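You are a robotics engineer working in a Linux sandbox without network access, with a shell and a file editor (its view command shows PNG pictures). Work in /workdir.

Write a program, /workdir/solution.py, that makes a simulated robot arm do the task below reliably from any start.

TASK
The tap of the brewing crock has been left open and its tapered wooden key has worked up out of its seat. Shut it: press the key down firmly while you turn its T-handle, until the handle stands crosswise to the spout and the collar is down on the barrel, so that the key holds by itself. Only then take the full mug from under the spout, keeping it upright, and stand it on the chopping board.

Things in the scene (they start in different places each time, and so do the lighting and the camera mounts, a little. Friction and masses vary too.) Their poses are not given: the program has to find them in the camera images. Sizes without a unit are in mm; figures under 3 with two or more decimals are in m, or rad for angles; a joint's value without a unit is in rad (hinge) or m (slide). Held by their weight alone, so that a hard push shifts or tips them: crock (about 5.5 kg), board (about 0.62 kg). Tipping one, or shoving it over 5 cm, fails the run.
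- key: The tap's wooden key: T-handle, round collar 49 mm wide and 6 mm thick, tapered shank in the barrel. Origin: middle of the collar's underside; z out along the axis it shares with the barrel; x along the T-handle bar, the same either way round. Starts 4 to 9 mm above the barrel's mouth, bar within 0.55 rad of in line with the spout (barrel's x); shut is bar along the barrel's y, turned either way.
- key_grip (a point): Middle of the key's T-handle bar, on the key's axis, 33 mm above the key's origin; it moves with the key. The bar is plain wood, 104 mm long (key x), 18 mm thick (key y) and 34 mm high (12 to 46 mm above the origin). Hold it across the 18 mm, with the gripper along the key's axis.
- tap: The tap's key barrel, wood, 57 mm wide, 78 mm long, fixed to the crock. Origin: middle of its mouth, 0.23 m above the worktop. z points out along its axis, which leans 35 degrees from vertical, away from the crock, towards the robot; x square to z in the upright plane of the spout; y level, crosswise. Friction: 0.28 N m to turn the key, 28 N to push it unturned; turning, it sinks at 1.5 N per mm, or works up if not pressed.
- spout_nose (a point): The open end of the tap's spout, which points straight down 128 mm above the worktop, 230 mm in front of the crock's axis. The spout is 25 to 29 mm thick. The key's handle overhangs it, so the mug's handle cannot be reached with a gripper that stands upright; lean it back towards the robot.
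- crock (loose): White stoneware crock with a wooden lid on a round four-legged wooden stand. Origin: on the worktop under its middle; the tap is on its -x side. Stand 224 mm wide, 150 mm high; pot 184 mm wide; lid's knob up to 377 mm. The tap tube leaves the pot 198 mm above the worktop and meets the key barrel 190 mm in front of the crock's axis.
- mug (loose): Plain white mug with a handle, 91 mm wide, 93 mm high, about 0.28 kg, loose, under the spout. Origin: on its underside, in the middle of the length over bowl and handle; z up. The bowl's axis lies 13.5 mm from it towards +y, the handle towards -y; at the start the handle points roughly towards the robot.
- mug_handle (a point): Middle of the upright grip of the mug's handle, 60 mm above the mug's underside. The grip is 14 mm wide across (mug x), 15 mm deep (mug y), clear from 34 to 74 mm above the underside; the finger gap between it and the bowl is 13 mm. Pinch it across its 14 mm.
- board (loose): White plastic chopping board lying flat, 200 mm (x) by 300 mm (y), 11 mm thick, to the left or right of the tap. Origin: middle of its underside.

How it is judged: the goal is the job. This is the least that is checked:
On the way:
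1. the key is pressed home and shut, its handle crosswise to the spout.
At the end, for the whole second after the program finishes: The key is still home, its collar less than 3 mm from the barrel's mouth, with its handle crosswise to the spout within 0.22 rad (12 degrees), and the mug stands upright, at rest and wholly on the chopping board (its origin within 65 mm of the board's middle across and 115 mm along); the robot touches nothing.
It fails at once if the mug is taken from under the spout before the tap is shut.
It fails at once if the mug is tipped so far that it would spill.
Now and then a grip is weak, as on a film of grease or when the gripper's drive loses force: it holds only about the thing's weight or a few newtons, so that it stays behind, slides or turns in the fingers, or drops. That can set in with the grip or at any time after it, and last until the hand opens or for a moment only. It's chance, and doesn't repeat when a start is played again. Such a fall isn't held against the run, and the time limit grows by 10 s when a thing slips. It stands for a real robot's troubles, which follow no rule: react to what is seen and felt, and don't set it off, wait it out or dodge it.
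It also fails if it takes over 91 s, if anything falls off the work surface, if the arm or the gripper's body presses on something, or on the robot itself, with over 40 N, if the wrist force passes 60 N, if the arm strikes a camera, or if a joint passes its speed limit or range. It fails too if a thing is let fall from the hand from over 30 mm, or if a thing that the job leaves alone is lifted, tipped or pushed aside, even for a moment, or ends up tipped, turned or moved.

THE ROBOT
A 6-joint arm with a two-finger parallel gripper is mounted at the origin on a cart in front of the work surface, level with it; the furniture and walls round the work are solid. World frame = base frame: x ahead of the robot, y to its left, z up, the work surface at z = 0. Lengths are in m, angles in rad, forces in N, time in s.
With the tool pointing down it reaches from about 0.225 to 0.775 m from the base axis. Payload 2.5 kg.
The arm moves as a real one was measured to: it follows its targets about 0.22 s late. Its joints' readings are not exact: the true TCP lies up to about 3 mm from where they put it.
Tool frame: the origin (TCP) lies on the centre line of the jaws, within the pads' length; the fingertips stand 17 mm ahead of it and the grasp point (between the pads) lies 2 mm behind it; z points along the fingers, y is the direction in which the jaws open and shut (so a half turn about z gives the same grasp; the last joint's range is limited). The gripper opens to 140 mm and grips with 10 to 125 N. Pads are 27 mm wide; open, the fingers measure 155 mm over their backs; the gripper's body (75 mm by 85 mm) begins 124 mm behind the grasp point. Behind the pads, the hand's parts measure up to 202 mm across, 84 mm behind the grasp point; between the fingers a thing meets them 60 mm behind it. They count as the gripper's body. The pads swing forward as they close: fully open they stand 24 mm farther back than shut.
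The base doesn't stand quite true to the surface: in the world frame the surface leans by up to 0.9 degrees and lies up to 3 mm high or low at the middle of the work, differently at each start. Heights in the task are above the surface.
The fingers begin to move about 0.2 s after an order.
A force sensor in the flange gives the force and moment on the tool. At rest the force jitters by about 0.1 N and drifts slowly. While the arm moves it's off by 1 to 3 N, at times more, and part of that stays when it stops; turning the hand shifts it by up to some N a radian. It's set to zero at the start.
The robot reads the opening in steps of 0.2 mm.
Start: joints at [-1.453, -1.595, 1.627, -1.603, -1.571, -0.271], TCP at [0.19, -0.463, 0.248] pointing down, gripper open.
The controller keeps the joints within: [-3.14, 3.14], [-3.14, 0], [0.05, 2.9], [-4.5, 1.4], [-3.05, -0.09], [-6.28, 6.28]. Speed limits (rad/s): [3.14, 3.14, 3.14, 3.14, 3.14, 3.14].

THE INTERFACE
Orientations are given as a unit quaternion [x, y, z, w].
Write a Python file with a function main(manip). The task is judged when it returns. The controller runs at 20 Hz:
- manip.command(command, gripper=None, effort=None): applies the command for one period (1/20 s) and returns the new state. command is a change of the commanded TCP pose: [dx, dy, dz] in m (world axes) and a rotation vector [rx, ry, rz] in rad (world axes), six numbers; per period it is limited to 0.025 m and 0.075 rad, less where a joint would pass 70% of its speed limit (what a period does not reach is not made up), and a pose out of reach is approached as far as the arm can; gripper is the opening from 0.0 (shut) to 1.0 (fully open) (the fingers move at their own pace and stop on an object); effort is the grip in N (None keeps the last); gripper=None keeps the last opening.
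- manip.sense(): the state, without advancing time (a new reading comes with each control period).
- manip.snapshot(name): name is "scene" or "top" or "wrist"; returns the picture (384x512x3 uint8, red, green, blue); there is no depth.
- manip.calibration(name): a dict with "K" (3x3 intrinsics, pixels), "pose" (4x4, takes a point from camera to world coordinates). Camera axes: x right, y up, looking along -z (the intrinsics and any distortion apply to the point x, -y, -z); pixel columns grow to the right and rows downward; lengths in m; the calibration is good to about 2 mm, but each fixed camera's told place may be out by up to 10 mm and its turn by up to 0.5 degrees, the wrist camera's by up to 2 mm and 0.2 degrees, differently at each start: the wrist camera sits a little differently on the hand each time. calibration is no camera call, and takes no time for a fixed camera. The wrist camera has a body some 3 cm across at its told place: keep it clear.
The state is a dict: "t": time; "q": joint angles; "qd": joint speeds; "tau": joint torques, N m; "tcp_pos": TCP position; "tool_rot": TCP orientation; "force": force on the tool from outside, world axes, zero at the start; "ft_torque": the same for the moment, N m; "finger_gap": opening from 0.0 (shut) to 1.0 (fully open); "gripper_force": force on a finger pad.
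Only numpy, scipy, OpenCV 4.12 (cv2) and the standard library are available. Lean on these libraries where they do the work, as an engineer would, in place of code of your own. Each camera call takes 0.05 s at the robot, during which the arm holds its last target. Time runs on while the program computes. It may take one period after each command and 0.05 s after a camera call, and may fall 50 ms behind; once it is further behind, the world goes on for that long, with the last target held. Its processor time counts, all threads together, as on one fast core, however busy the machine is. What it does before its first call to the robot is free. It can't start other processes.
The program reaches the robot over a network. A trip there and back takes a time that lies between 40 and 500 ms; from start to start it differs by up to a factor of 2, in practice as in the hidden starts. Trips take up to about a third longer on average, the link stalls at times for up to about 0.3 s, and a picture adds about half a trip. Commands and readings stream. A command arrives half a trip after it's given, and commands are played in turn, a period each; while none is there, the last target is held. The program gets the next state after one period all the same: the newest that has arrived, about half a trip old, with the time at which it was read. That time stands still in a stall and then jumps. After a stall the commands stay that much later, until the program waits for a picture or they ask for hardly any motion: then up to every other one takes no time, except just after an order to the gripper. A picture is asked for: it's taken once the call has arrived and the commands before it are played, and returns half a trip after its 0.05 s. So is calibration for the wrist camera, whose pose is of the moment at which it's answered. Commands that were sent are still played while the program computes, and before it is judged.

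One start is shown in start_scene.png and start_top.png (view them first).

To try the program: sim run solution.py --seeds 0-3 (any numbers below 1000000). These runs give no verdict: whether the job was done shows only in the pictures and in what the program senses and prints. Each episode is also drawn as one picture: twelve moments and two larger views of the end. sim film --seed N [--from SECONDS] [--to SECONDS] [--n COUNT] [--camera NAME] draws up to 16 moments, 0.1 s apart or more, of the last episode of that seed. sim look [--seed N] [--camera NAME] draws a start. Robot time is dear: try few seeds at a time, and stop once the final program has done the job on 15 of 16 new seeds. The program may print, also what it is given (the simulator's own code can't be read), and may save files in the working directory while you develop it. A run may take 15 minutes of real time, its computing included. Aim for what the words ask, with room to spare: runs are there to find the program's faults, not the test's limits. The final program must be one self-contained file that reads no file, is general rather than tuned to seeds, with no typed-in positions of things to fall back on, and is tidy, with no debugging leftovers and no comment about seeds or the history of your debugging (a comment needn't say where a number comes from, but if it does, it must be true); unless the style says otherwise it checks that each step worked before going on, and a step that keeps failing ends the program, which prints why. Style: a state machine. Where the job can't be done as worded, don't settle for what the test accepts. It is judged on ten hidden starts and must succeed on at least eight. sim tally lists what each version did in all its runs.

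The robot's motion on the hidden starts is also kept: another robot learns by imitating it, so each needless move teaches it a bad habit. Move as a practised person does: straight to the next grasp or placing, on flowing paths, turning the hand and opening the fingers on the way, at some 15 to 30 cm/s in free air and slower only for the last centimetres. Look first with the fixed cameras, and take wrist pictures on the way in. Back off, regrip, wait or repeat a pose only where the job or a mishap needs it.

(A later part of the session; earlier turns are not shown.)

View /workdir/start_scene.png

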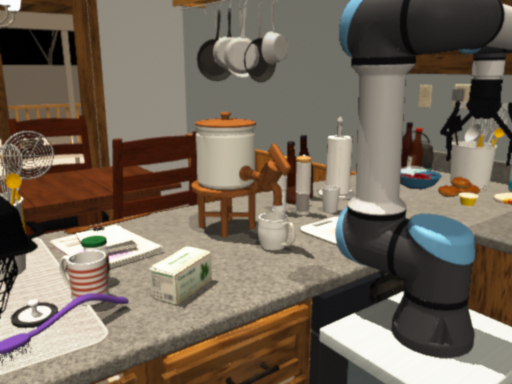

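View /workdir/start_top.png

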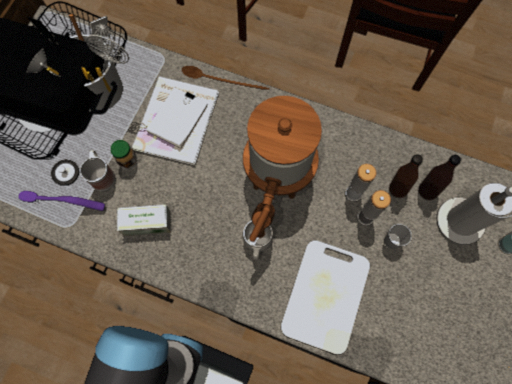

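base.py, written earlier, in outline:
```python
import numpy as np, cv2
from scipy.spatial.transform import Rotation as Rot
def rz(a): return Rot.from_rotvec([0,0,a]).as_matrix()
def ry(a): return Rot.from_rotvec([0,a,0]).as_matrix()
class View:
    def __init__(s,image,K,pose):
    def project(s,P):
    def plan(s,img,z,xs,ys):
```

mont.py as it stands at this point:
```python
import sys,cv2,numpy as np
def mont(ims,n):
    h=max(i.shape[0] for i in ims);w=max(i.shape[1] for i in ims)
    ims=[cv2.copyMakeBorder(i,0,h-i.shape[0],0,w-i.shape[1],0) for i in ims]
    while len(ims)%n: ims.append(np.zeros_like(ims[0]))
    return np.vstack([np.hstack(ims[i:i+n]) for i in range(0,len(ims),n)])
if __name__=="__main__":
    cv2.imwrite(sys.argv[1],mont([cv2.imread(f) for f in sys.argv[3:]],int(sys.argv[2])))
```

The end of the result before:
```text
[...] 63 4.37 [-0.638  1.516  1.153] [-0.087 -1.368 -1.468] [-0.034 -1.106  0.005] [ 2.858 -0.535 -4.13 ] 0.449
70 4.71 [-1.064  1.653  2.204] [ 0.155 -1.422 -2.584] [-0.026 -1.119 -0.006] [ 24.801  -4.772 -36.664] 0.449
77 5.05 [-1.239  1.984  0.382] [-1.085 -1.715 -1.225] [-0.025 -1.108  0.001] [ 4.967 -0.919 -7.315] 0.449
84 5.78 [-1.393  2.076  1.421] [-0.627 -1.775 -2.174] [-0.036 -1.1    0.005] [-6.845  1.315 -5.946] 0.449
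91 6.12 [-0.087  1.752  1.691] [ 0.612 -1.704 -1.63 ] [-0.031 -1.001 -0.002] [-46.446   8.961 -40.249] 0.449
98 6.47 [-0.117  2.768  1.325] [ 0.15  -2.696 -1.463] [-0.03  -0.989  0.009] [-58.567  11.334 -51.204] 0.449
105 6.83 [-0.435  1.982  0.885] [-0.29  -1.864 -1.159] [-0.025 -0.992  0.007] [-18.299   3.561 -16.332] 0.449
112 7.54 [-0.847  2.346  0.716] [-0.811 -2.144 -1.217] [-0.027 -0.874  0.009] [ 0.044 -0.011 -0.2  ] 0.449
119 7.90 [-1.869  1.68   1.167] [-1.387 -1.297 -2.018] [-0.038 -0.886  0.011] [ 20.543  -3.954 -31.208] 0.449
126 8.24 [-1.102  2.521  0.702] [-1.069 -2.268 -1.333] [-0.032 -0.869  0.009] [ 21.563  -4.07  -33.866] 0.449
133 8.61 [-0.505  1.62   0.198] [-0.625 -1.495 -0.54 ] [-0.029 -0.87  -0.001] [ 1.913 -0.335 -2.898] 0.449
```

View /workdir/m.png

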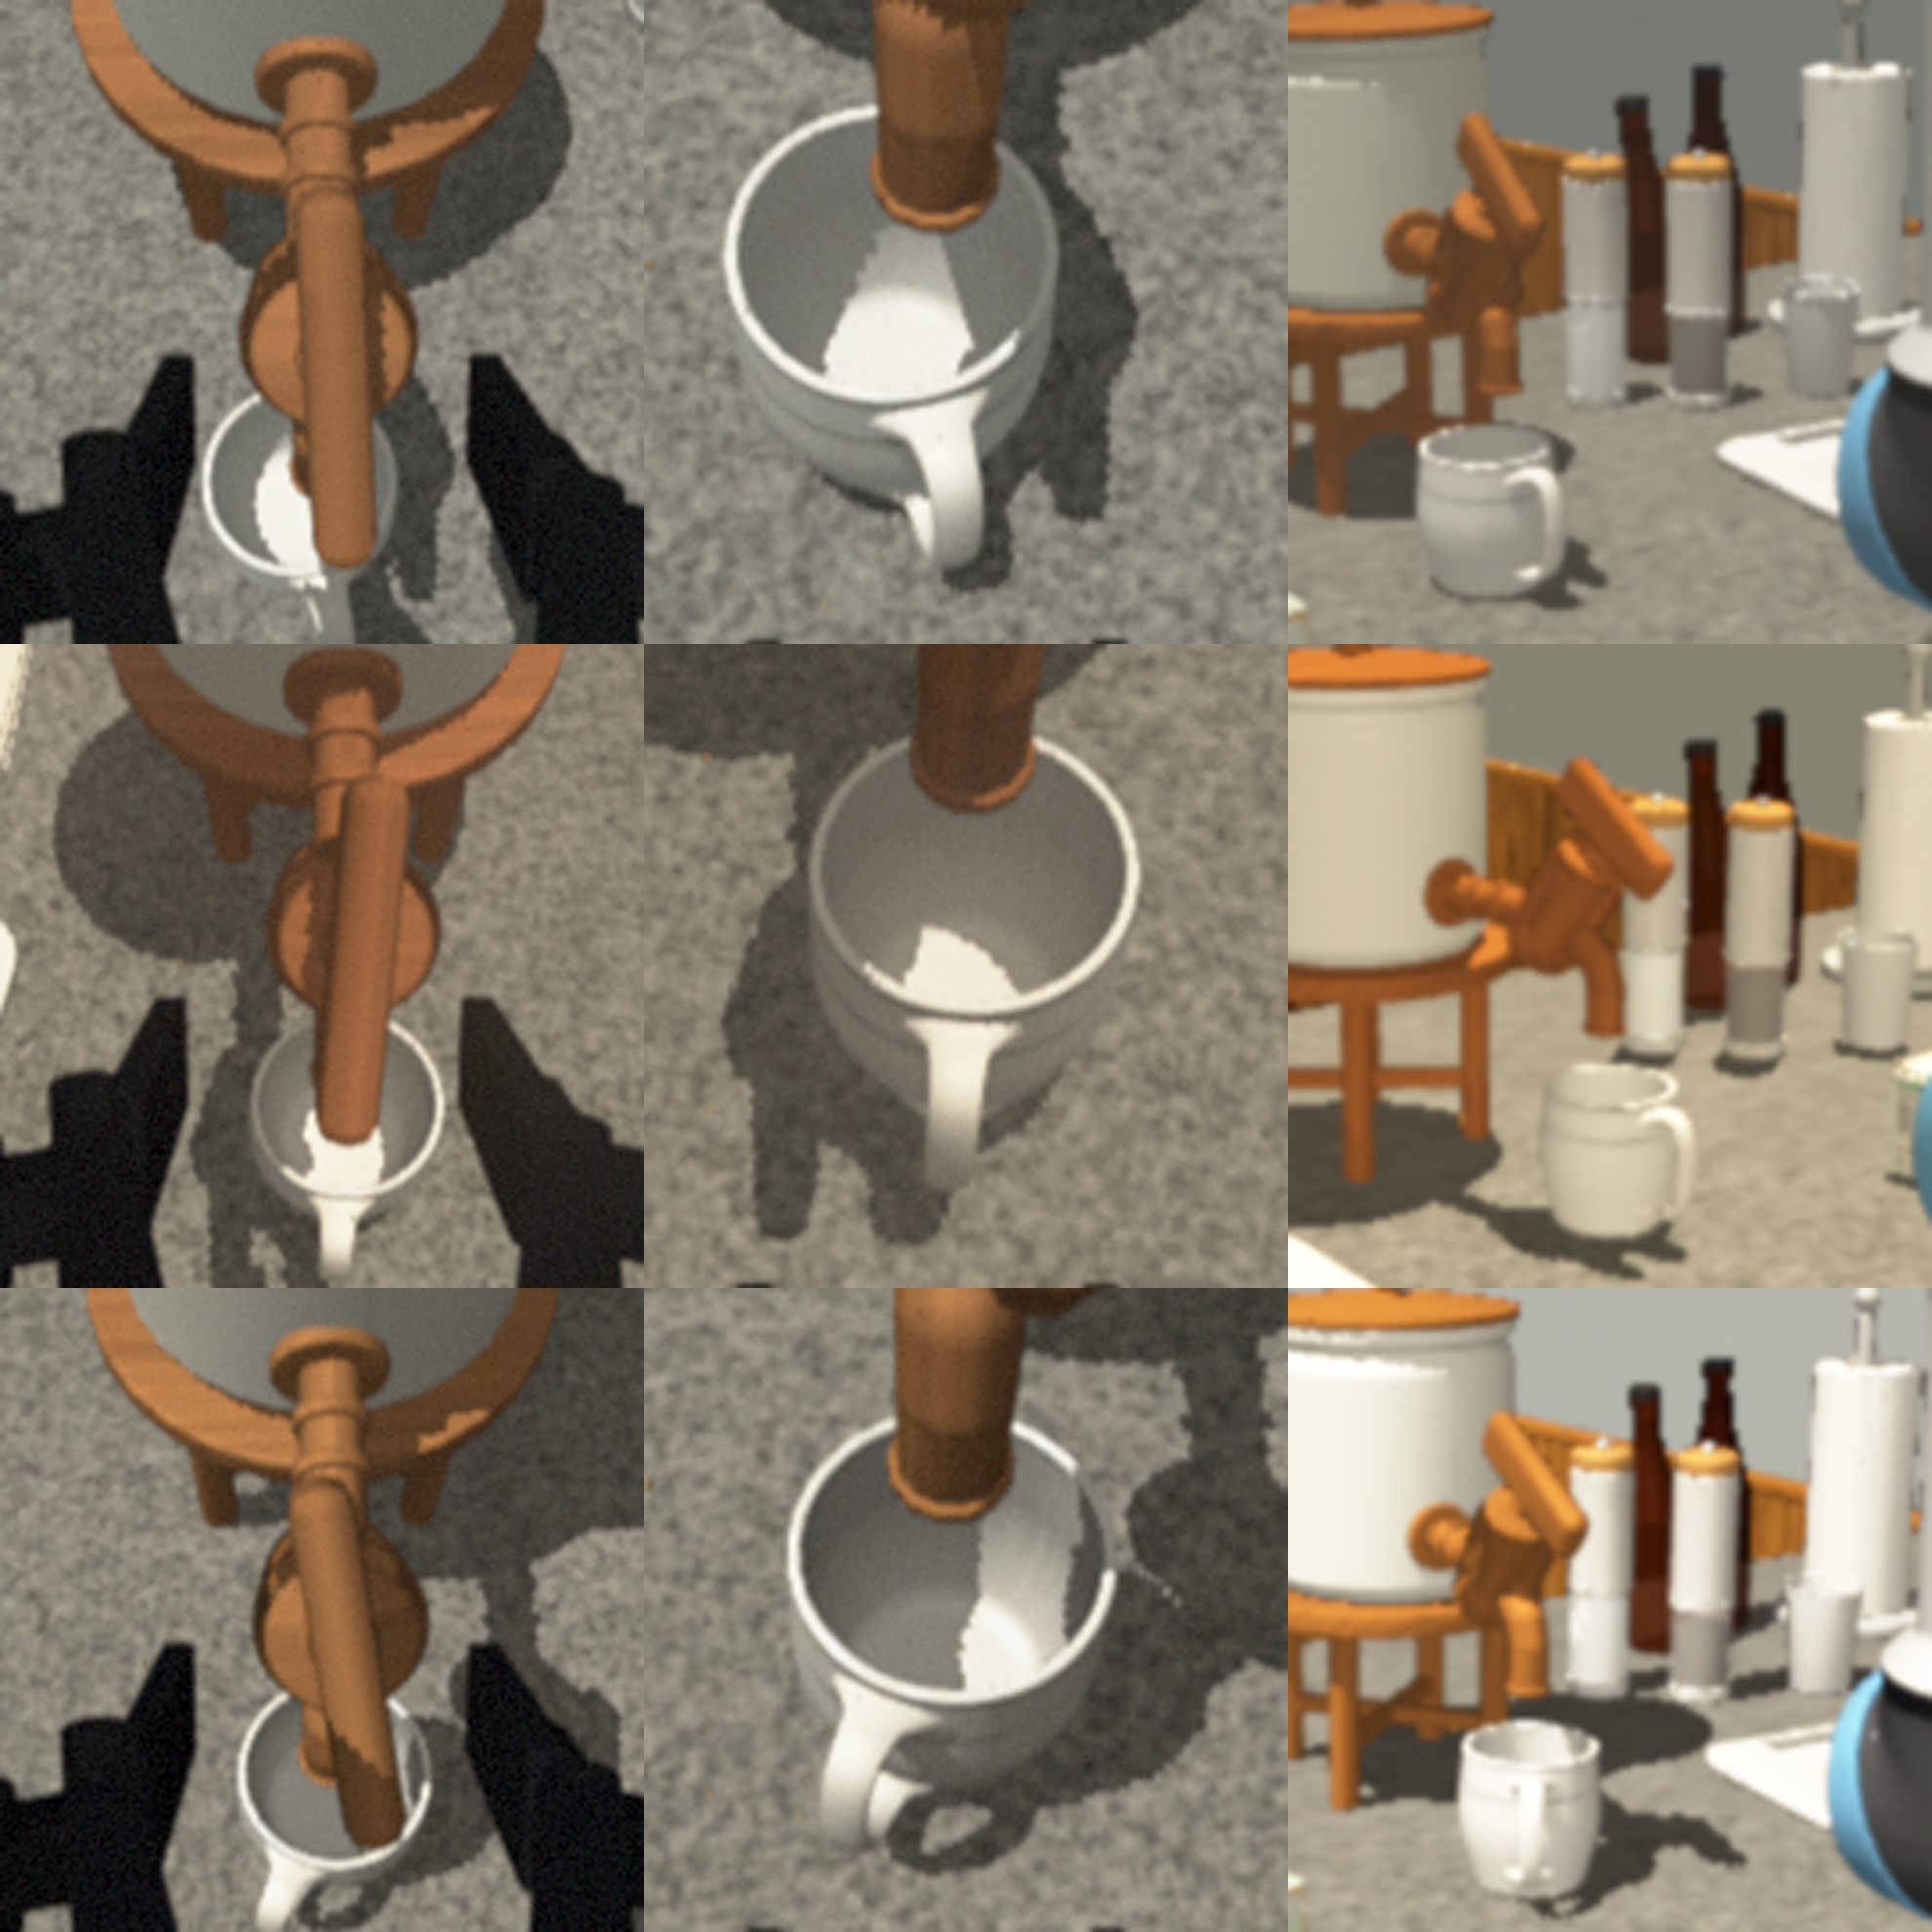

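```bash
cd /workdir; cat > wood.py <<'E'
from base import *
from scipy.optimize import least_squares
def lathe(profile,n=32):
    a=np.linspace(0,2*np.pi,n,endpoint=False)
    return np.array([[r*np.cos(t),r*np.sin(t),z] for r,z in profile for t in a])
def rbox(half,rad):
    d=lathe([(np.cos(e),np.sin(e)) for e in (-1.2,-.7,-.2,.2,.7,1.2)],12)@rz(np.pi/12).T
    return d*rad+np.sign(d)*(np.array(half)-rad)
MOUTH=np.array([-.2124,0,.23])
TAP=ry(-LEAN)
DIM=dict(lidr=.095,lidz=.347,lidt=.004,st0=.137,flr=.024,flx=.098,tur=.012,b1r=.025,b2r=.0285,b2z=-.03,b3r=.026,b3z=-.068,rad=.006,spr=.013,nr=.0145,potr=.092,barl=.052,barw=.009)
def parts(D):
    X=ry(-np.pi/2)
    fixed=[lathe([(D['lidr'],D['lidz']),(D['lidr'],D['lidz']-D['lidt'])],64),
      lathe([(.112,.148),(.112,D['st0'])],64),
      lathe([(D['flr'],.092),(D['flr'],D['flx'])])@X.T+[0,0,.198],
      lathe([(D['tur'],.095),(D['tur'],.19)],16)@X.T+[0,0,.198],
      lathe([(D['b1r'],0),(D['b2r'],D['b2z']),(D['b3r'],D['b3z']),(.012,-.078)])@TAP.T+MOUTH,
      lathe([(D['spr'],.135),(D['spr'],.16),(.008,.18)],16)+[-.23,0,0],
      lathe([(D['nr'],.128),(D['nr'],.132)],16)+[-.23,0,0]]
    key=[lathe([(.0245,0),(.0245,.006)]),rbox((D['barl'],D['barw'],.017),D['rad'])+[0,0,.029]]
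    return [p-MOUTH for p in fixed],key
def place(x,P,onkey):
    R=Rot.from_rotvec([x[6],x[7],0]).as_matrix()@rz(x[3])
    P=np.where(onkey[:,None],(P@rz(x[4]).T+[0,0,x[5]])@TAP.T,P)
    return P@R.T+x[:3]
def outline(view,x,pp,step,shift=0):
    fixed,key=pp; allp=fixed+key
    P=np.vstack(allp); on=np.repeat([0]*len(fixed)+[1]*len(key),[len(p) for p in allp])>0
    uv=view.project(place(x,P,on))+shift
    out=[];o=0;mask=np.zeros((384,512),np.uint8)
    for k,p in enumerate(allp):
        h=o+cv2.convexHull(uv[o:o+len(p)].astype(np.float32),returnPoints=False)[:,0];o+=len(p)
        cv2.fillConvexPoly(mask,np.rint(uv[h]*16).astype(np.int32),1,shift=4)
        h2=np.roll(h,-1);e=uv[h2]-uv[h];L=np.linalg.norm(e,axis=1);c=np.r_[0,np.cumsum(L)]
        s=np.arange(0,c[-1],step*(3 if k<2 else 1));i=np.searchsorted(c,s,'right')-1;t=((s-c[i])/L[i])[:,None]
        out.append(np.c_[np.full(len(s),k),h[i],h2[i],t,uv[h[i]]+t*e[i],e[i][:,::-1]*[1,-1]/L[i,None]])
    S=np.vstack(out);q=np.rint(S[:,4:6]+2.5*S[:,6:8]).astype(int)
    ok=(q>4).all(1)&(q<[507,379]).all(1);S,q=S[ok],q[ok]
    return S[mask[q[:,1],q[:,0]]==0],on
def sample(img,uv):
    uv=uv.astype(np.float32);return cv2.remap(img,uv[...,0],uv[...,1],cv2.INTER_LINEAR,borderMode=cv2.BORDER_REPLICATE)
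def edges(im,S,reach):
    d=np.arange(-reach-2,reach+2.1,.5)
    c=sample(im,S[:,None,4:6]+d[:,None]*S[:,None,6:8])
    w=c[...,0]-c[...,2]; sat=w/(c[...,0]+c[...,2]+20)
    g=w[:,2:-6]+w[:,3:-5]-w[:,5:-3]-w[:,6:-2]
    ok=(sat[:,:-8]>.27)&(sat[:,8:]<.16)
    i=np.argmax(g*ok/(1+(d[4:-4]/reach)**2),1);i=np.clip(i,1,g.shape[1]-2);r=np.arange(len(S))
    a,b,c=g[r,i-1],g[r,i],g[r,i+1]
    return d[4+i]+.5*np.clip(.5*(a-c)/np.minimum(a-2*b+c,-1e-3),-1,1),ok[r,i]&(b>15)
if __name__=="__main__":
  import pickle,glob,os
  from mont import mont
  np.set_printoptions(precision=4,suppress=True,linewidth=150)
  eps=[]
  for f in sorted(glob.glob('data/w_*'),key=os.path.getmtime):
    d=pickle.load(open(f,'rb'))
    vs=[View(d[n][0],**d[n][1]) for n in('top','scene')]+[View(w[0],**w[1]) for w in d['w']]
    g=np.median(vs[0].plan(vs[0].image,0,np.arange(.3,.9,.01),np.arange(-.5,.5,.01)).reshape(-1,3),0)
    for v in vs: v.f=v.image.astype(np.float32)*(g.mean()/g).astype(np.float32)
    c,yaw,_,_=coarse(vs[0]); eps.append((vs,np.r_[c+rz(yaw)@MOUTH,yaw,0,.0065,0,0,0,0,0,0]))
  names=list(DIM);X=np.r_[np.concatenate([e[1] for e in eps]),list(DIM.values())];X0=X.copy();ne=len(eps)
  sig=np.r_[np.tile([.02,.02,.002,.1,.3,.002,.008,.008,3,3,3,3],ne),np.full(len(DIM),.002)]
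  sh=lambda x,k:x[8+2*k:10+2*k] if k<2 else 0
  for it,reach in enumerate((10,8,6,4,3,2,2,2)):
    pp=parts(dict(zip(names,X[12*ne:])));obs=[]
    for e,(vs,_) in enumerate(eps):
      x=X[12*e:12*e+12]
      for k,v in enumerate(vs):
        S,on=outline(v,x,pp,2,sh(x,k));off,ok=edges(v.f,S,reach);obs.append((e,k,v,S[ok],off[ok]))
    def res(X):
      pp=parts(dict(zip(names,X[12*ne:])));P=np.vstack(pp[0]+pp[1]);r=[]
      for e,k,v,S,off in obs:
        x=X[12*e:12*e+12];i,j=S[:,1].astype(int),S[:,2].astype(int)
        uv=v.project(place(x,P[i]+S[:,3:4]*(P[j]-P[i]),on[i]))+sh(x,k)
        r.append(((uv-S[:,4:6])*S[:,6:8]).sum(1)-off)
      return np.r_[np.concatenate(r),(X-X0)/sig*np.r_[np.ones(12*ne),np.full(len(DIM),30 if it<3 else 1)]]
    X=least_squares(res,X,loss='soft_l1',f_scale=reach/5,x_scale=sig,max_nfev=8).x
  print({n:round(float(v),4) for n,v in zip(names,X[12*ne:])});print(X[:12*ne].reshape(ne,-1));print(np.median(abs(res(X))))
  pickle.dump(X[:12*ne].reshape(ne,-1),open('X.pkl','wb'))
  ims=[]
  for e,k,v,S,off in obs:
    if k not in(0,1,3):continue
    x=X[12*e:12*e+12];c=(v.project(x[:3]+[.05,0,0])).astype(int);n=110 if k>1 else 66;c=np.maximum(c-n,0);z=330/n
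    im=cv2.resize(v.image[c[1]:c[1]+2*n,c[0]:c[0]+2*n,::-1],None,fx=z,fy=z,interpolation=cv2.INTER_CUBIC)
    for p in outline(v,x,pp,2,sh(x,k))[0]: cv2.circle(im,tuple(((p[4:6]-c+.5)*z).astype(int)),1,(255,0,0),-1)
    for p in S: cv2.circle(im,tuple(((p[4:6]-c+.5)*z).astype(int)),1,(0,255,0),-1)
    ims.append(im)
  cv2.imwrite('m.png',mont(ims,3))
E
time python3 wood.py
```

View /workdir/m.png

```text
{'lidr': 0.0938, 'lidz': 0.3454, 'lidt': 0.0051, 'st0': 0.1358, 'flr': 0.0235, 'flx': 0.0977, 'tur': 0.0125, 'b1r': 0.028, 'b2r': 0.0275, 'b2z': -0.03, 'b3r': 0.0263, 'b3z': -0.0672, 'rad': 0.0084, 'spr': 0.0128, 'nr': 0.0139, 'potr': 0.092, 'barl': 0.052, 'barw': 0.0089}
[[ 0.5527  0.0202  0.2317 -0.2064  0.0389  0.0111  0.0101  0.0018  1.4108 -1.9268  4.3458  1.2315]
 [ 0.5471  0.0056  0.2305  0.2053 -0.0913  0.0096 -0.001   0.0093 -4.3211  1.4668 -0.2281  2.0233]
 [ 0.5278  0.0154  0.2279 -0.1764  0.163   0.0099  0.0095 -0.0023  0.4355 -3.3294 -0.8004  3.5507]]
0.400627861327771

real	0m7.418s
user	0m21.014s
sys	0m0.112s
```

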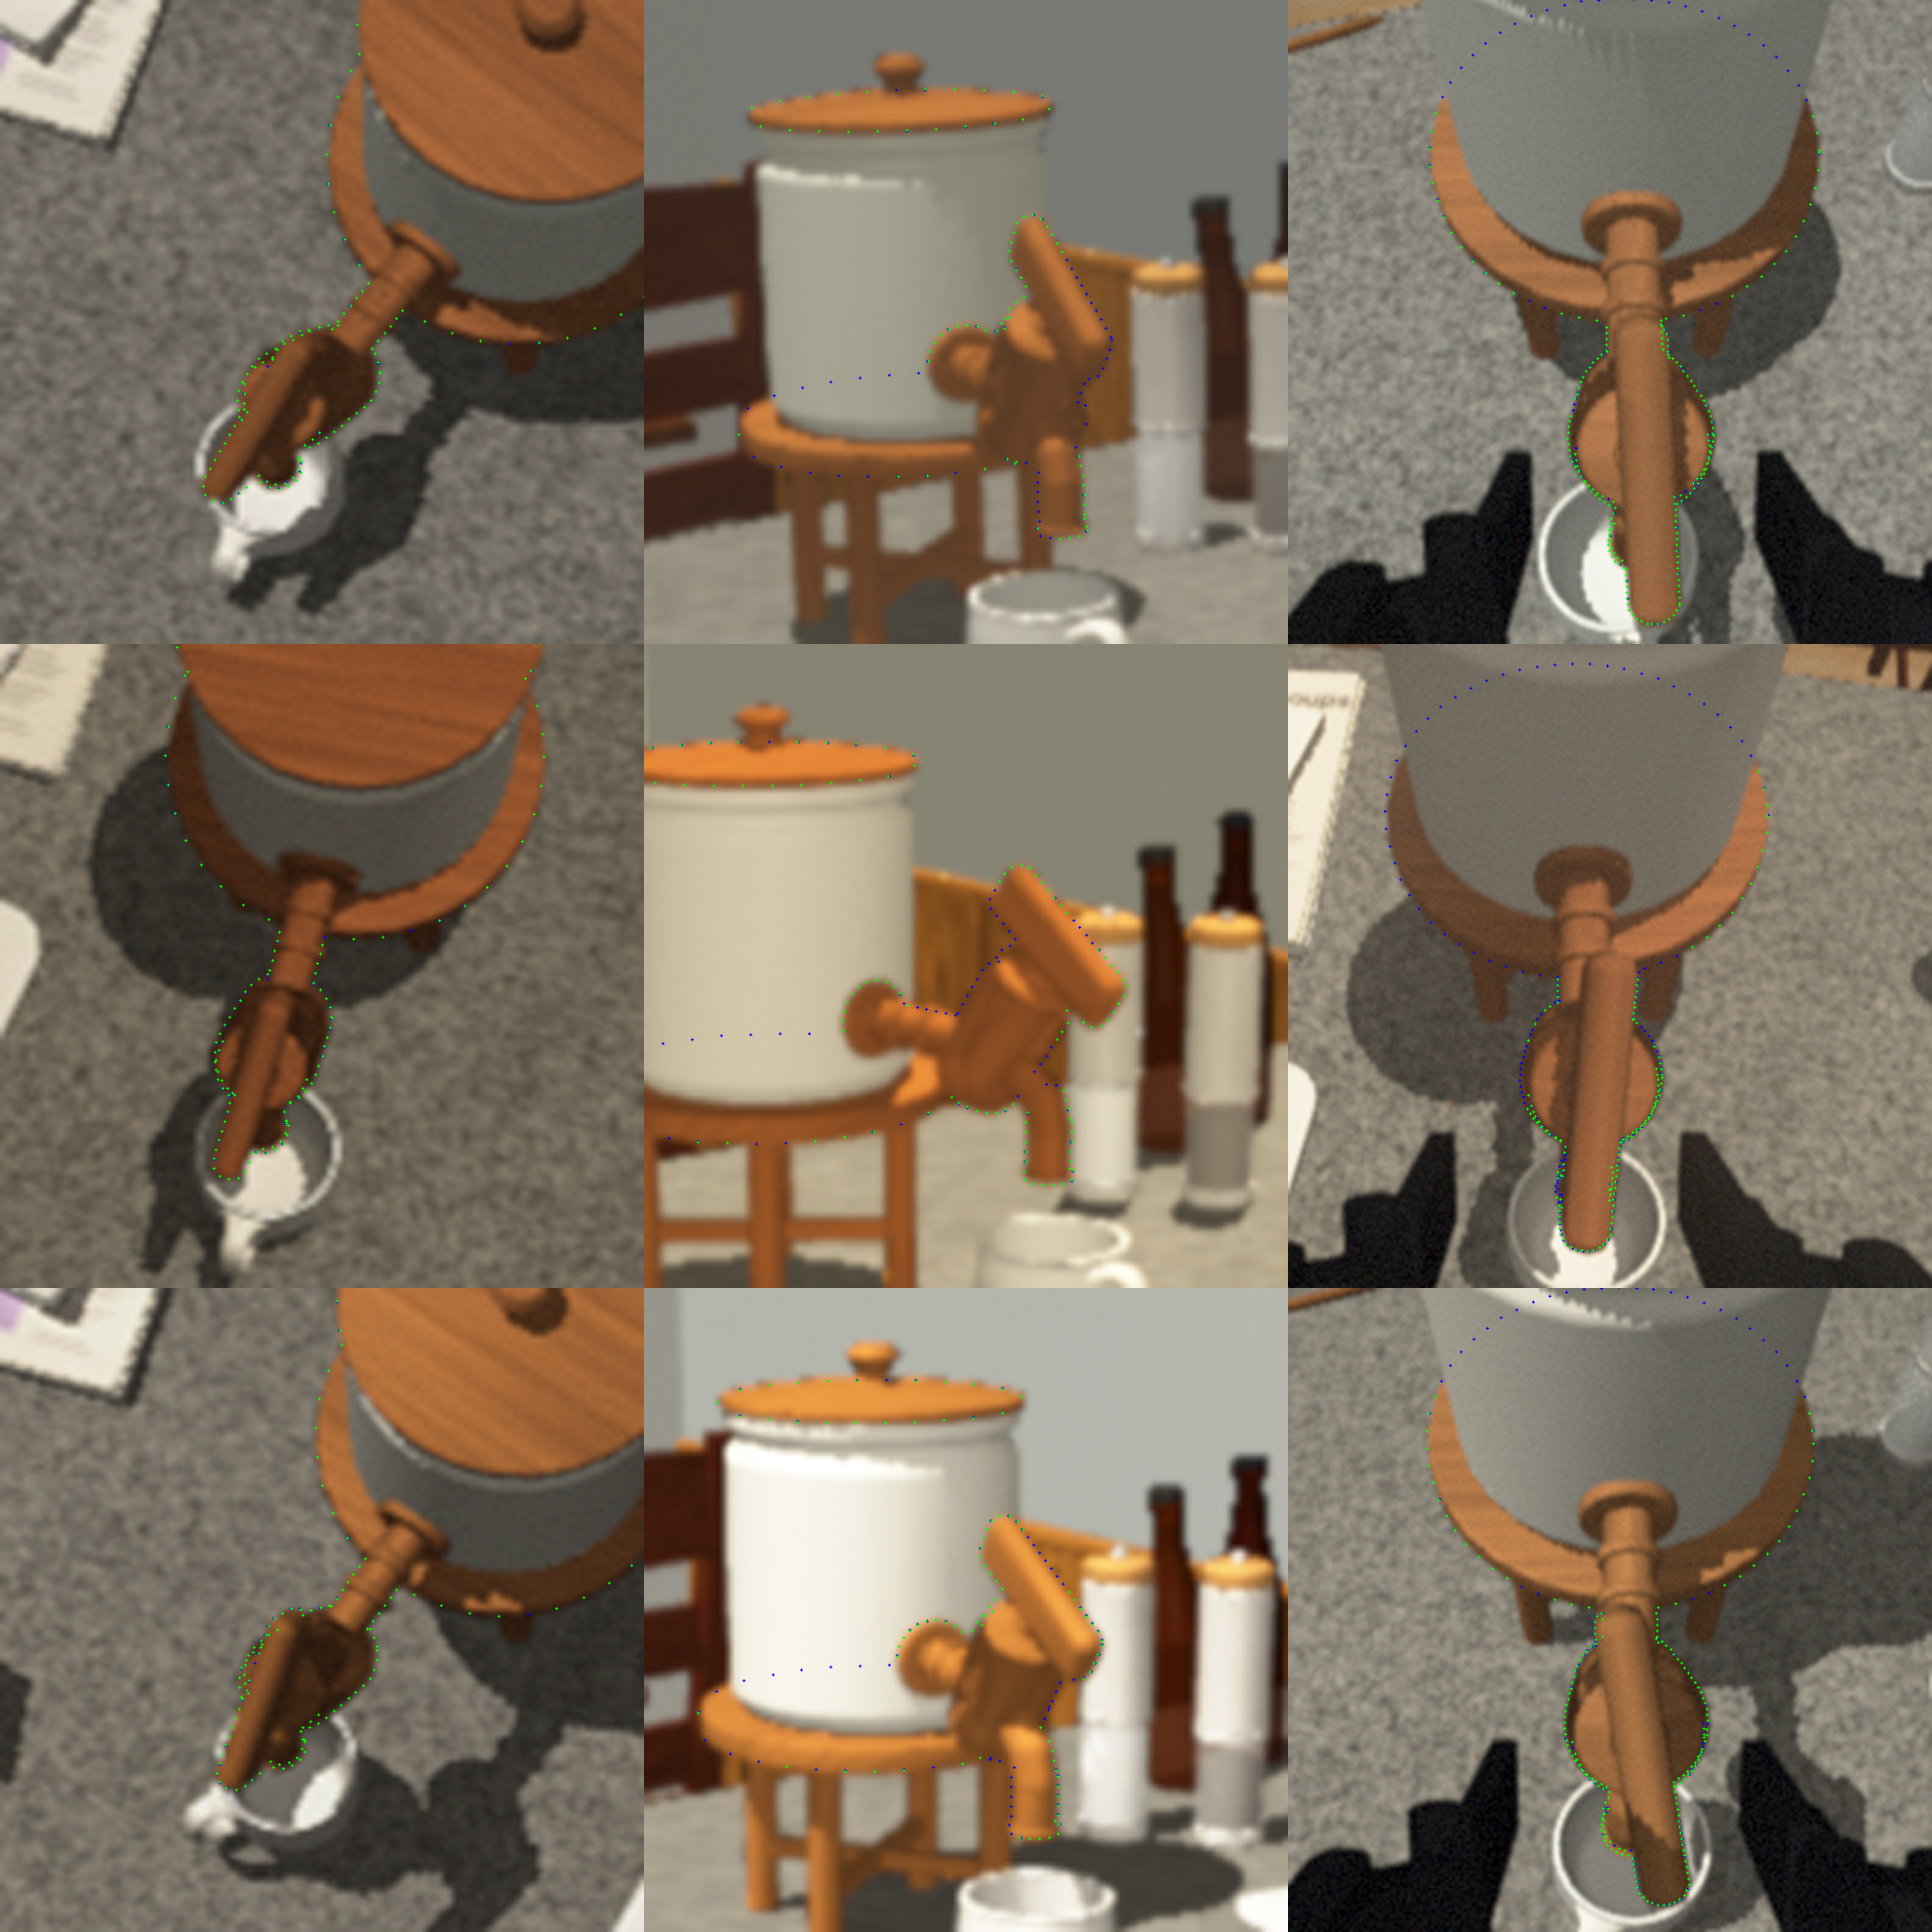

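```bash
cd /workdir; python3 - <<'E'
s=open('wood.py').read()
s=s.replace("for v in vs: v.f=v.image.astype(np.float32)*(g.mean()/g).astype(np.float32)","""for v in vs:
      uv=v.project(np.mgrid[.35:.8:.015,-.2:.2:.015,0:1].reshape(3,-1).T);uv=uv[(uv>0).all(1)&(uv<[511,383]).all(1)].astype(int);px=v.image[uv[:,1],uv[:,0]].astype(np.float32);px=px[(px[:,2]>40)&(px[:,0]<1.6*px[:,2])]
      g=np.median(px/px.mean(1,keepdims=True),0);print(g,end=' ');v.f=v.image/g""")
s=s.replace("0,0,0,0,0,0]))","0,0]+[0]*12]))".replace("0,0]+[0]*12]","0,0,np.zeros(12)]"))
s=s.replace("12*ne","20*ne").replace("12*e:12*e+12","20*e:20*e+20").replace("3,3,3,3]","3,3,3,3]+[.7]*8").replace(" if k<2 else 0\n","\n")
s=s.replace("  ims=[]\n","""  ims=[]
  for e,k,v,S,off in obs: print(e,k,' '.join('%d:%d %.2f/%.2f'%(p,(S[:,0]==p).sum(),np.median(off[S[:,0]==p]),off[S[:,0]==p].std()) for p in np.unique(S[:,0])))
""")
s=s.replace("for e in (-1.2,-.7,-.2,.2,.7,1.2)],12)@rz(np.pi/12).T","for e in (-1.5,-1.1,-.55,-.01,.01,.55,1.1,1.5)],12)\n    d=np.vstack([d@rz(.01).T,d@rz(-.01).T])")
open('wood.py','w').write(s)
E
OMP_NUM_THREADS=1 python3 wood.py
```

```text
[1.0594 1.0132 0.9271] [1.0643 1.0211 0.9136] [1.0371 1.0207 0.9424] [1.0379 1.0196 0.9431] [1.0378 1.0199 0.9424] [1.0379 1.0191 0.9424] [1.0997 1.0215 0.8789] [1.1146 1.03   0.8546] [1.0886 1.0172 0.8942] [1.0895 1.0176 0.8931] [1.0879 1.0176 0.8944] [1.087  1.018  0.8944] [1.0714 1.0135 0.9143] [1.0748 1.0169 0.9072] [1.0552 1.0196 0.9254] [1.0553 1.019  0.9253] [1.055  1.019  0.9255] [1.0554 1.0193 0.9249] {'lidr': 0.094, 'lidz': 0.3456, 'lidt': 0.0043, 'st0': 0.1365, 'flr': 0.0238, 'flx': 0.0976, 'tur': 0.0124, 'b1r': 0.0281, 'b2r': 0.0276, 'b2z': -0.0299, 'b3r': 0.0264, 'b3z': -0.0673, 'rad': 0.0074, 'spr': 0.013, 'nr': 0.0141, 'potr': 0.092, 'barl': 0.0518, 'barw': 0.0089}
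[[ 0.5528  0.0205  0.2307 -0.2052  0.0421  0.0101  0.0072  0.0029  1.5098 -1.9276  4.6209  0.9405  0.1654  0.0207  0.6046  0.031  -0.3994 -0.1547
  -0.1654 -2.1173]
 [ 0.5475  0.0061  0.2291  0.2053 -0.0911  0.009  -0.0038  0.0117 -4.1923  1.4751 -0.0002  1.5291  0.2219 -0.0747  0.5697  0.2504 -0.4411  0.0954
   0.1104 -1.449 ]
 [ 0.5284  0.0151  0.2268 -0.176   0.1614  0.0097  0.0077 -0.0017  0.2868 -3.3328 -0.7775  3.3609 -0.0564  0.1462  0.1167  0.2731 -0.5212  0.1961
  -0.4575 -1.3283]]
0.35068681037597194
0 0 0:25 -0.28/0.76 1:23 -0.11/0.66 3:13 -0.19/0.35 4:31 -0.25/0.61 5:7 0.24/0.73 6:8 -0.57/0.61 7:11 -0.12/0.70 8:21 0.03/0.66
0 1 0:21 -0.14/0.21 1:5 0.93/0.75 2:9 0.21/0.07 4:5 0.19/1.01 5:8 -0.91/0.32 6:6 -0.60/0.06 7:5 -0.48/0.28 8:15 -0.41/0.62
0 2 0:28 -0.16/0.37 1:28 -0.17/0.65 3:9 0.55/0.39 4:52 -0.02/0.41 5:11 0.80/1.01 6:9 0.06/0.43 7:23 0.08/0.41 8:39 -0.08/0.72
0 3 0:30 0.11/0.35 1:31 -0.22/0.46 3:10 0.20/0.61 4:62 0.03/0.42 5:10 0.80/0.96 6:10 0.10/0.24 7:27 -0.38/0.44 8:48 -0.08/0.61
0 4 1:1 0.89/0.00 4:23 0.37/0.54 5:30 0.04/1.06 6:26 -0.16/0.33 8:18 0.05/0.30
0 5 4:12 0.27/0.32 5:37 -0.16/1.14 6:33 0.00/0.38 8:6 -0.20/0.38
1 0 0:25 -0.45/0.58 1:24 -0.33/0.64 3:10 -0.23/0.41 4:31 -0.35/0.51 5:7 0.36/0.51 6:7 -0.22/0.17 7:12 -0.04/0.22 8:14 -0.04/0.36
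1 1 0:22 0.07/0.38 1:7 0.42/0.77 2:11 -0.31/0.13 3:1 1.00/0.00 4:11 -0.09/0.93 5:16 -0.49/0.56 6:8 -0.65/0.17 8:24 -0.26/0.62
1 2 0:27 -0.11/0.35 1:11 -0.44/0.39 3:4 -0.23/0.11 4:46 -0.11/0.54 5:17 0.07/0.71 6:12 -0.07/0.51 7:23 0.10/0.45 8:40 0.04/0.37
1 3 0:15 0.05/0.37 1:16 -0.27/0.52 3:5 -0.43/0.30 4:50 -0.00/0.44 5:15 1.20/1.08 6:9 0.30/0.69 7:26 -0.05/0.58 8:50 0.08/0.53
1 4 4:18 0.02/0.37 5:3 0.50/1.10 6:7 -0.07/0.36 8:10 0.39/0.32
1 5 4:9 0.09/0.54 5:7 0.72/0.69 6:13 -0.36/0.42 8:6 1.36/1.24
2 0 0:24 0.16/0.40 1:23 -0.04/0.54 3:13 -0.26/0.53 4:29 -0.31/0.79 5:7 0.55/0.65 6:7 -0.21/0.41 7:11 0.02/0.71 8:27 -0.12/0.64
2 1 0:21 -0.08/0.41 1:6 0.59/0.61 2:10 0.06/0.13 4:5 0.63/1.13 5:9 -0.66/0.24 6:6 0.14/0.56 7:4 -0.52/0.27 8:24 -0.37/0.62
2 2 0:24 -0.10/0.49 1:27 -0.15/0.38 3:6 -0.06/0.82 4:51 -0.14/0.42 5:12 1.05/0.93 6:10 0.22/0.28 7:23 0.05/0.49 8:31 -0.36/0.33
2 3 0:29 0.09/0.29 1:31 -0.31/0.44 3:7 -0.06/0.40 4:61 -0.17/0.48 5:12 1.12/0.89 6:12 0.27/0.25 7:27 -0.23/0.83 8:42 -0.44/0.35
2 4 1:1 0.61/0.00 4:18 0.09/0.34 5:28 -0.21/1.08 6:25 -0.02/0.26 8:12 0.24/0.30
2 5 4:13 0.13/0.54 5:37 -0.46/1.12 6:32 0.02/0.24 8:34 0.17/0.50
```

```bash
cd /workdir; python3 - <<'E'
s=open('wood.py').read()
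s=s.replace("(D['spr'],.135),(D['spr'],.16),(.008,.18)],16)+[-.23,0,0]","(D['spr'],.135),(D['spr2'],.165)],16)+[-.23,0,0]")
s=s.replace("potr=.092","spr2=.014,k1=0,nz=.128,str=.112,b1z=-.001").replace("(D['nr'],.128)","(D['nr'],D['nz'])").replace("(.112,.148),(.112,","(D['str'],.148),(D['str'],").replace("(D['b1r'],0)","(D['b1r'],D['b1z'])")
s=s.replace("        r.append(((uv-S","        if k>1: q=(uv-v.K[:2,2])/v.K[0,0];uv=uv+(uv-v.K[:2,2])*(q*q).sum(1)[:,None]*KK*X[20*ne+names.index('k1')]\n        r.append(((uv-S")
s=s.replace("  import pickle,glob,os","  import pickle,glob,os,sys;KK=float(sys.argv[1])").replace(";print(g,end=' ')","")
open('wood.py','w').write(s)
E
OMP_NUM_THREADS=1 python3 wood.py 30 | head -8;OMP_NUM_THREADS=1 python3 wood.py 0 | head -14
```

```text
{'lidr': 0.0939, 'lidz': 0.3452, 'lidt': 0.0056, 'st0': 0.1346, 'flr': 0.0235, 'flx': 0.0975, 'tur': 0.0125, 'b1r': 0.0279, 'b2r': 0.0275, 'b2z': -0.03, 'b3r': 0.0259, 'b3z': -0.0665, 'rad': 0.0066, 'spr': 0.0143, 'nr': 0.0143, 'spr2': 0.0121, 'k1': 0.0004, 'nz': 0.1328, 'str': 0.1108, 'b1z': -0.0014, 'barl': 0.0508, 'barw': 0.0088}
[[ 0.5509  0.0211  0.2329 -0.2057  0.0416  0.0087  0.0078  0.0053  1.8989 -2.1667  4.4758  1.313   0.2541 -0.5378  0.706  -0.6159 -0.3469  1.2133
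  -0.1908 -0.1805]
 [ 0.5451  0.0061  0.2308  0.2041 -0.0902  0.0079 -0.0031  0.0096 -3.8871  0.9354 -0.4546  1.957   0.398  -0.8784  0.7853 -0.7914 -0.1809  1.2702
   0.2266  0.1818]
 [ 0.5264  0.0157  0.2291 -0.1762  0.1602  0.0079  0.0081  0.0002  0.6765 -3.5489 -0.7747  3.6015  0.0795 -0.2763  0.2407 -0.2631 -0.4738  1.6987
  -0.6367  0.5104]]
0.33539220590028995
{'lidr': 0.0938, 'lidz': 0.3452, 'lidt': 0.0056, 'st0': 0.1347, 'flr': 0.0234, 'flx': 0.0976, 'tur': 0.0124, 'b1r': 0.0279, 'b2r': 0.0274, 'b2z': -0.0299, 'b3r': 0.0257, 'b3z': -0.0666, 'rad': 0.0068, 'spr': 0.0143, 'nr': 0.0143, 'spr2': 0.0121, 'k1': -0.0, 'nz': 0.1328, 'str': 0.1109, 'b1z': -0.0013, 'barl': 0.0508, 'barw': 0.0088}
[[ 0.5505  0.0212  0.2337 -0.2058  0.0417  0.0085  0.0078  0.0053  1.9927 -2.1977  4.442   1.5357  0.2475 -0.5987  0.6924 -0.7109 -0.3401  1.1803
  -0.1734 -0.1054]
 [ 0.5447  0.0061  0.2318  0.2042 -0.0906  0.0077 -0.0032  0.0096 -3.801   0.8811 -0.5224  2.2782  0.4541 -0.914   0.8261 -0.8392 -0.1272  1.4169
   0.2516  0.2659]
 [ 0.5261  0.0158  0.2299 -0.1762  0.1604  0.0077  0.0079  0.      0.7503 -3.5586 -0.8217  3.8425  0.0731 -0.2822  0.2387 -0.2907 -0.5003  1.7493
  -0.6518  0.6993]]
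0.33898114764969534
0 0 0:25 -0.26/0.77 1:23 0.16/0.59 3:13 -0.20/0.38 4:30 -0.15/0.54 5:8 -0.14/0.61 6:8 -0.40/0.56 7:11 -0.08/0.69 8:22 -0.01/0.72
0 1 0:21 -0.28/0.28 1:5 0.59/0.66 2:9 0.20/0.05 4:5 1.00/1.07 5:10 -0.89/1.34 6:4 0.80/0.58 7:4 -0.42/0.22 8:15 -0.25/0.64
0 2 0:28 -0.14/0.42 1:28 0.07/0.63 3:10 0.44/0.59 4:53 0.11/0.39 5:11 0.14/0.78 6:8 0.01/0.36 7:25 0.03/0.46 8:39 -0.01/0.69
0 3 0:32 0.19/0.48 1:31 0.00/0.43 3:12 0.46/0.79 4:62 0.18/0.42 5:12 0.12/0.56 6:10 0.03/0.23 7:27 -0.50/0.44 8:49 -0.10/0.68
0 4 1:1 -0.08/0.00 4:23 0.15/0.54 5:41 0.25/1.01 6:25 -0.10/0.18 8:19 0.05/0.34
0 5 4:12 0.17/0.38 5:49 0.09/1.14 6:30 -0.05/0.18 8:6 -0.14/0.43
```

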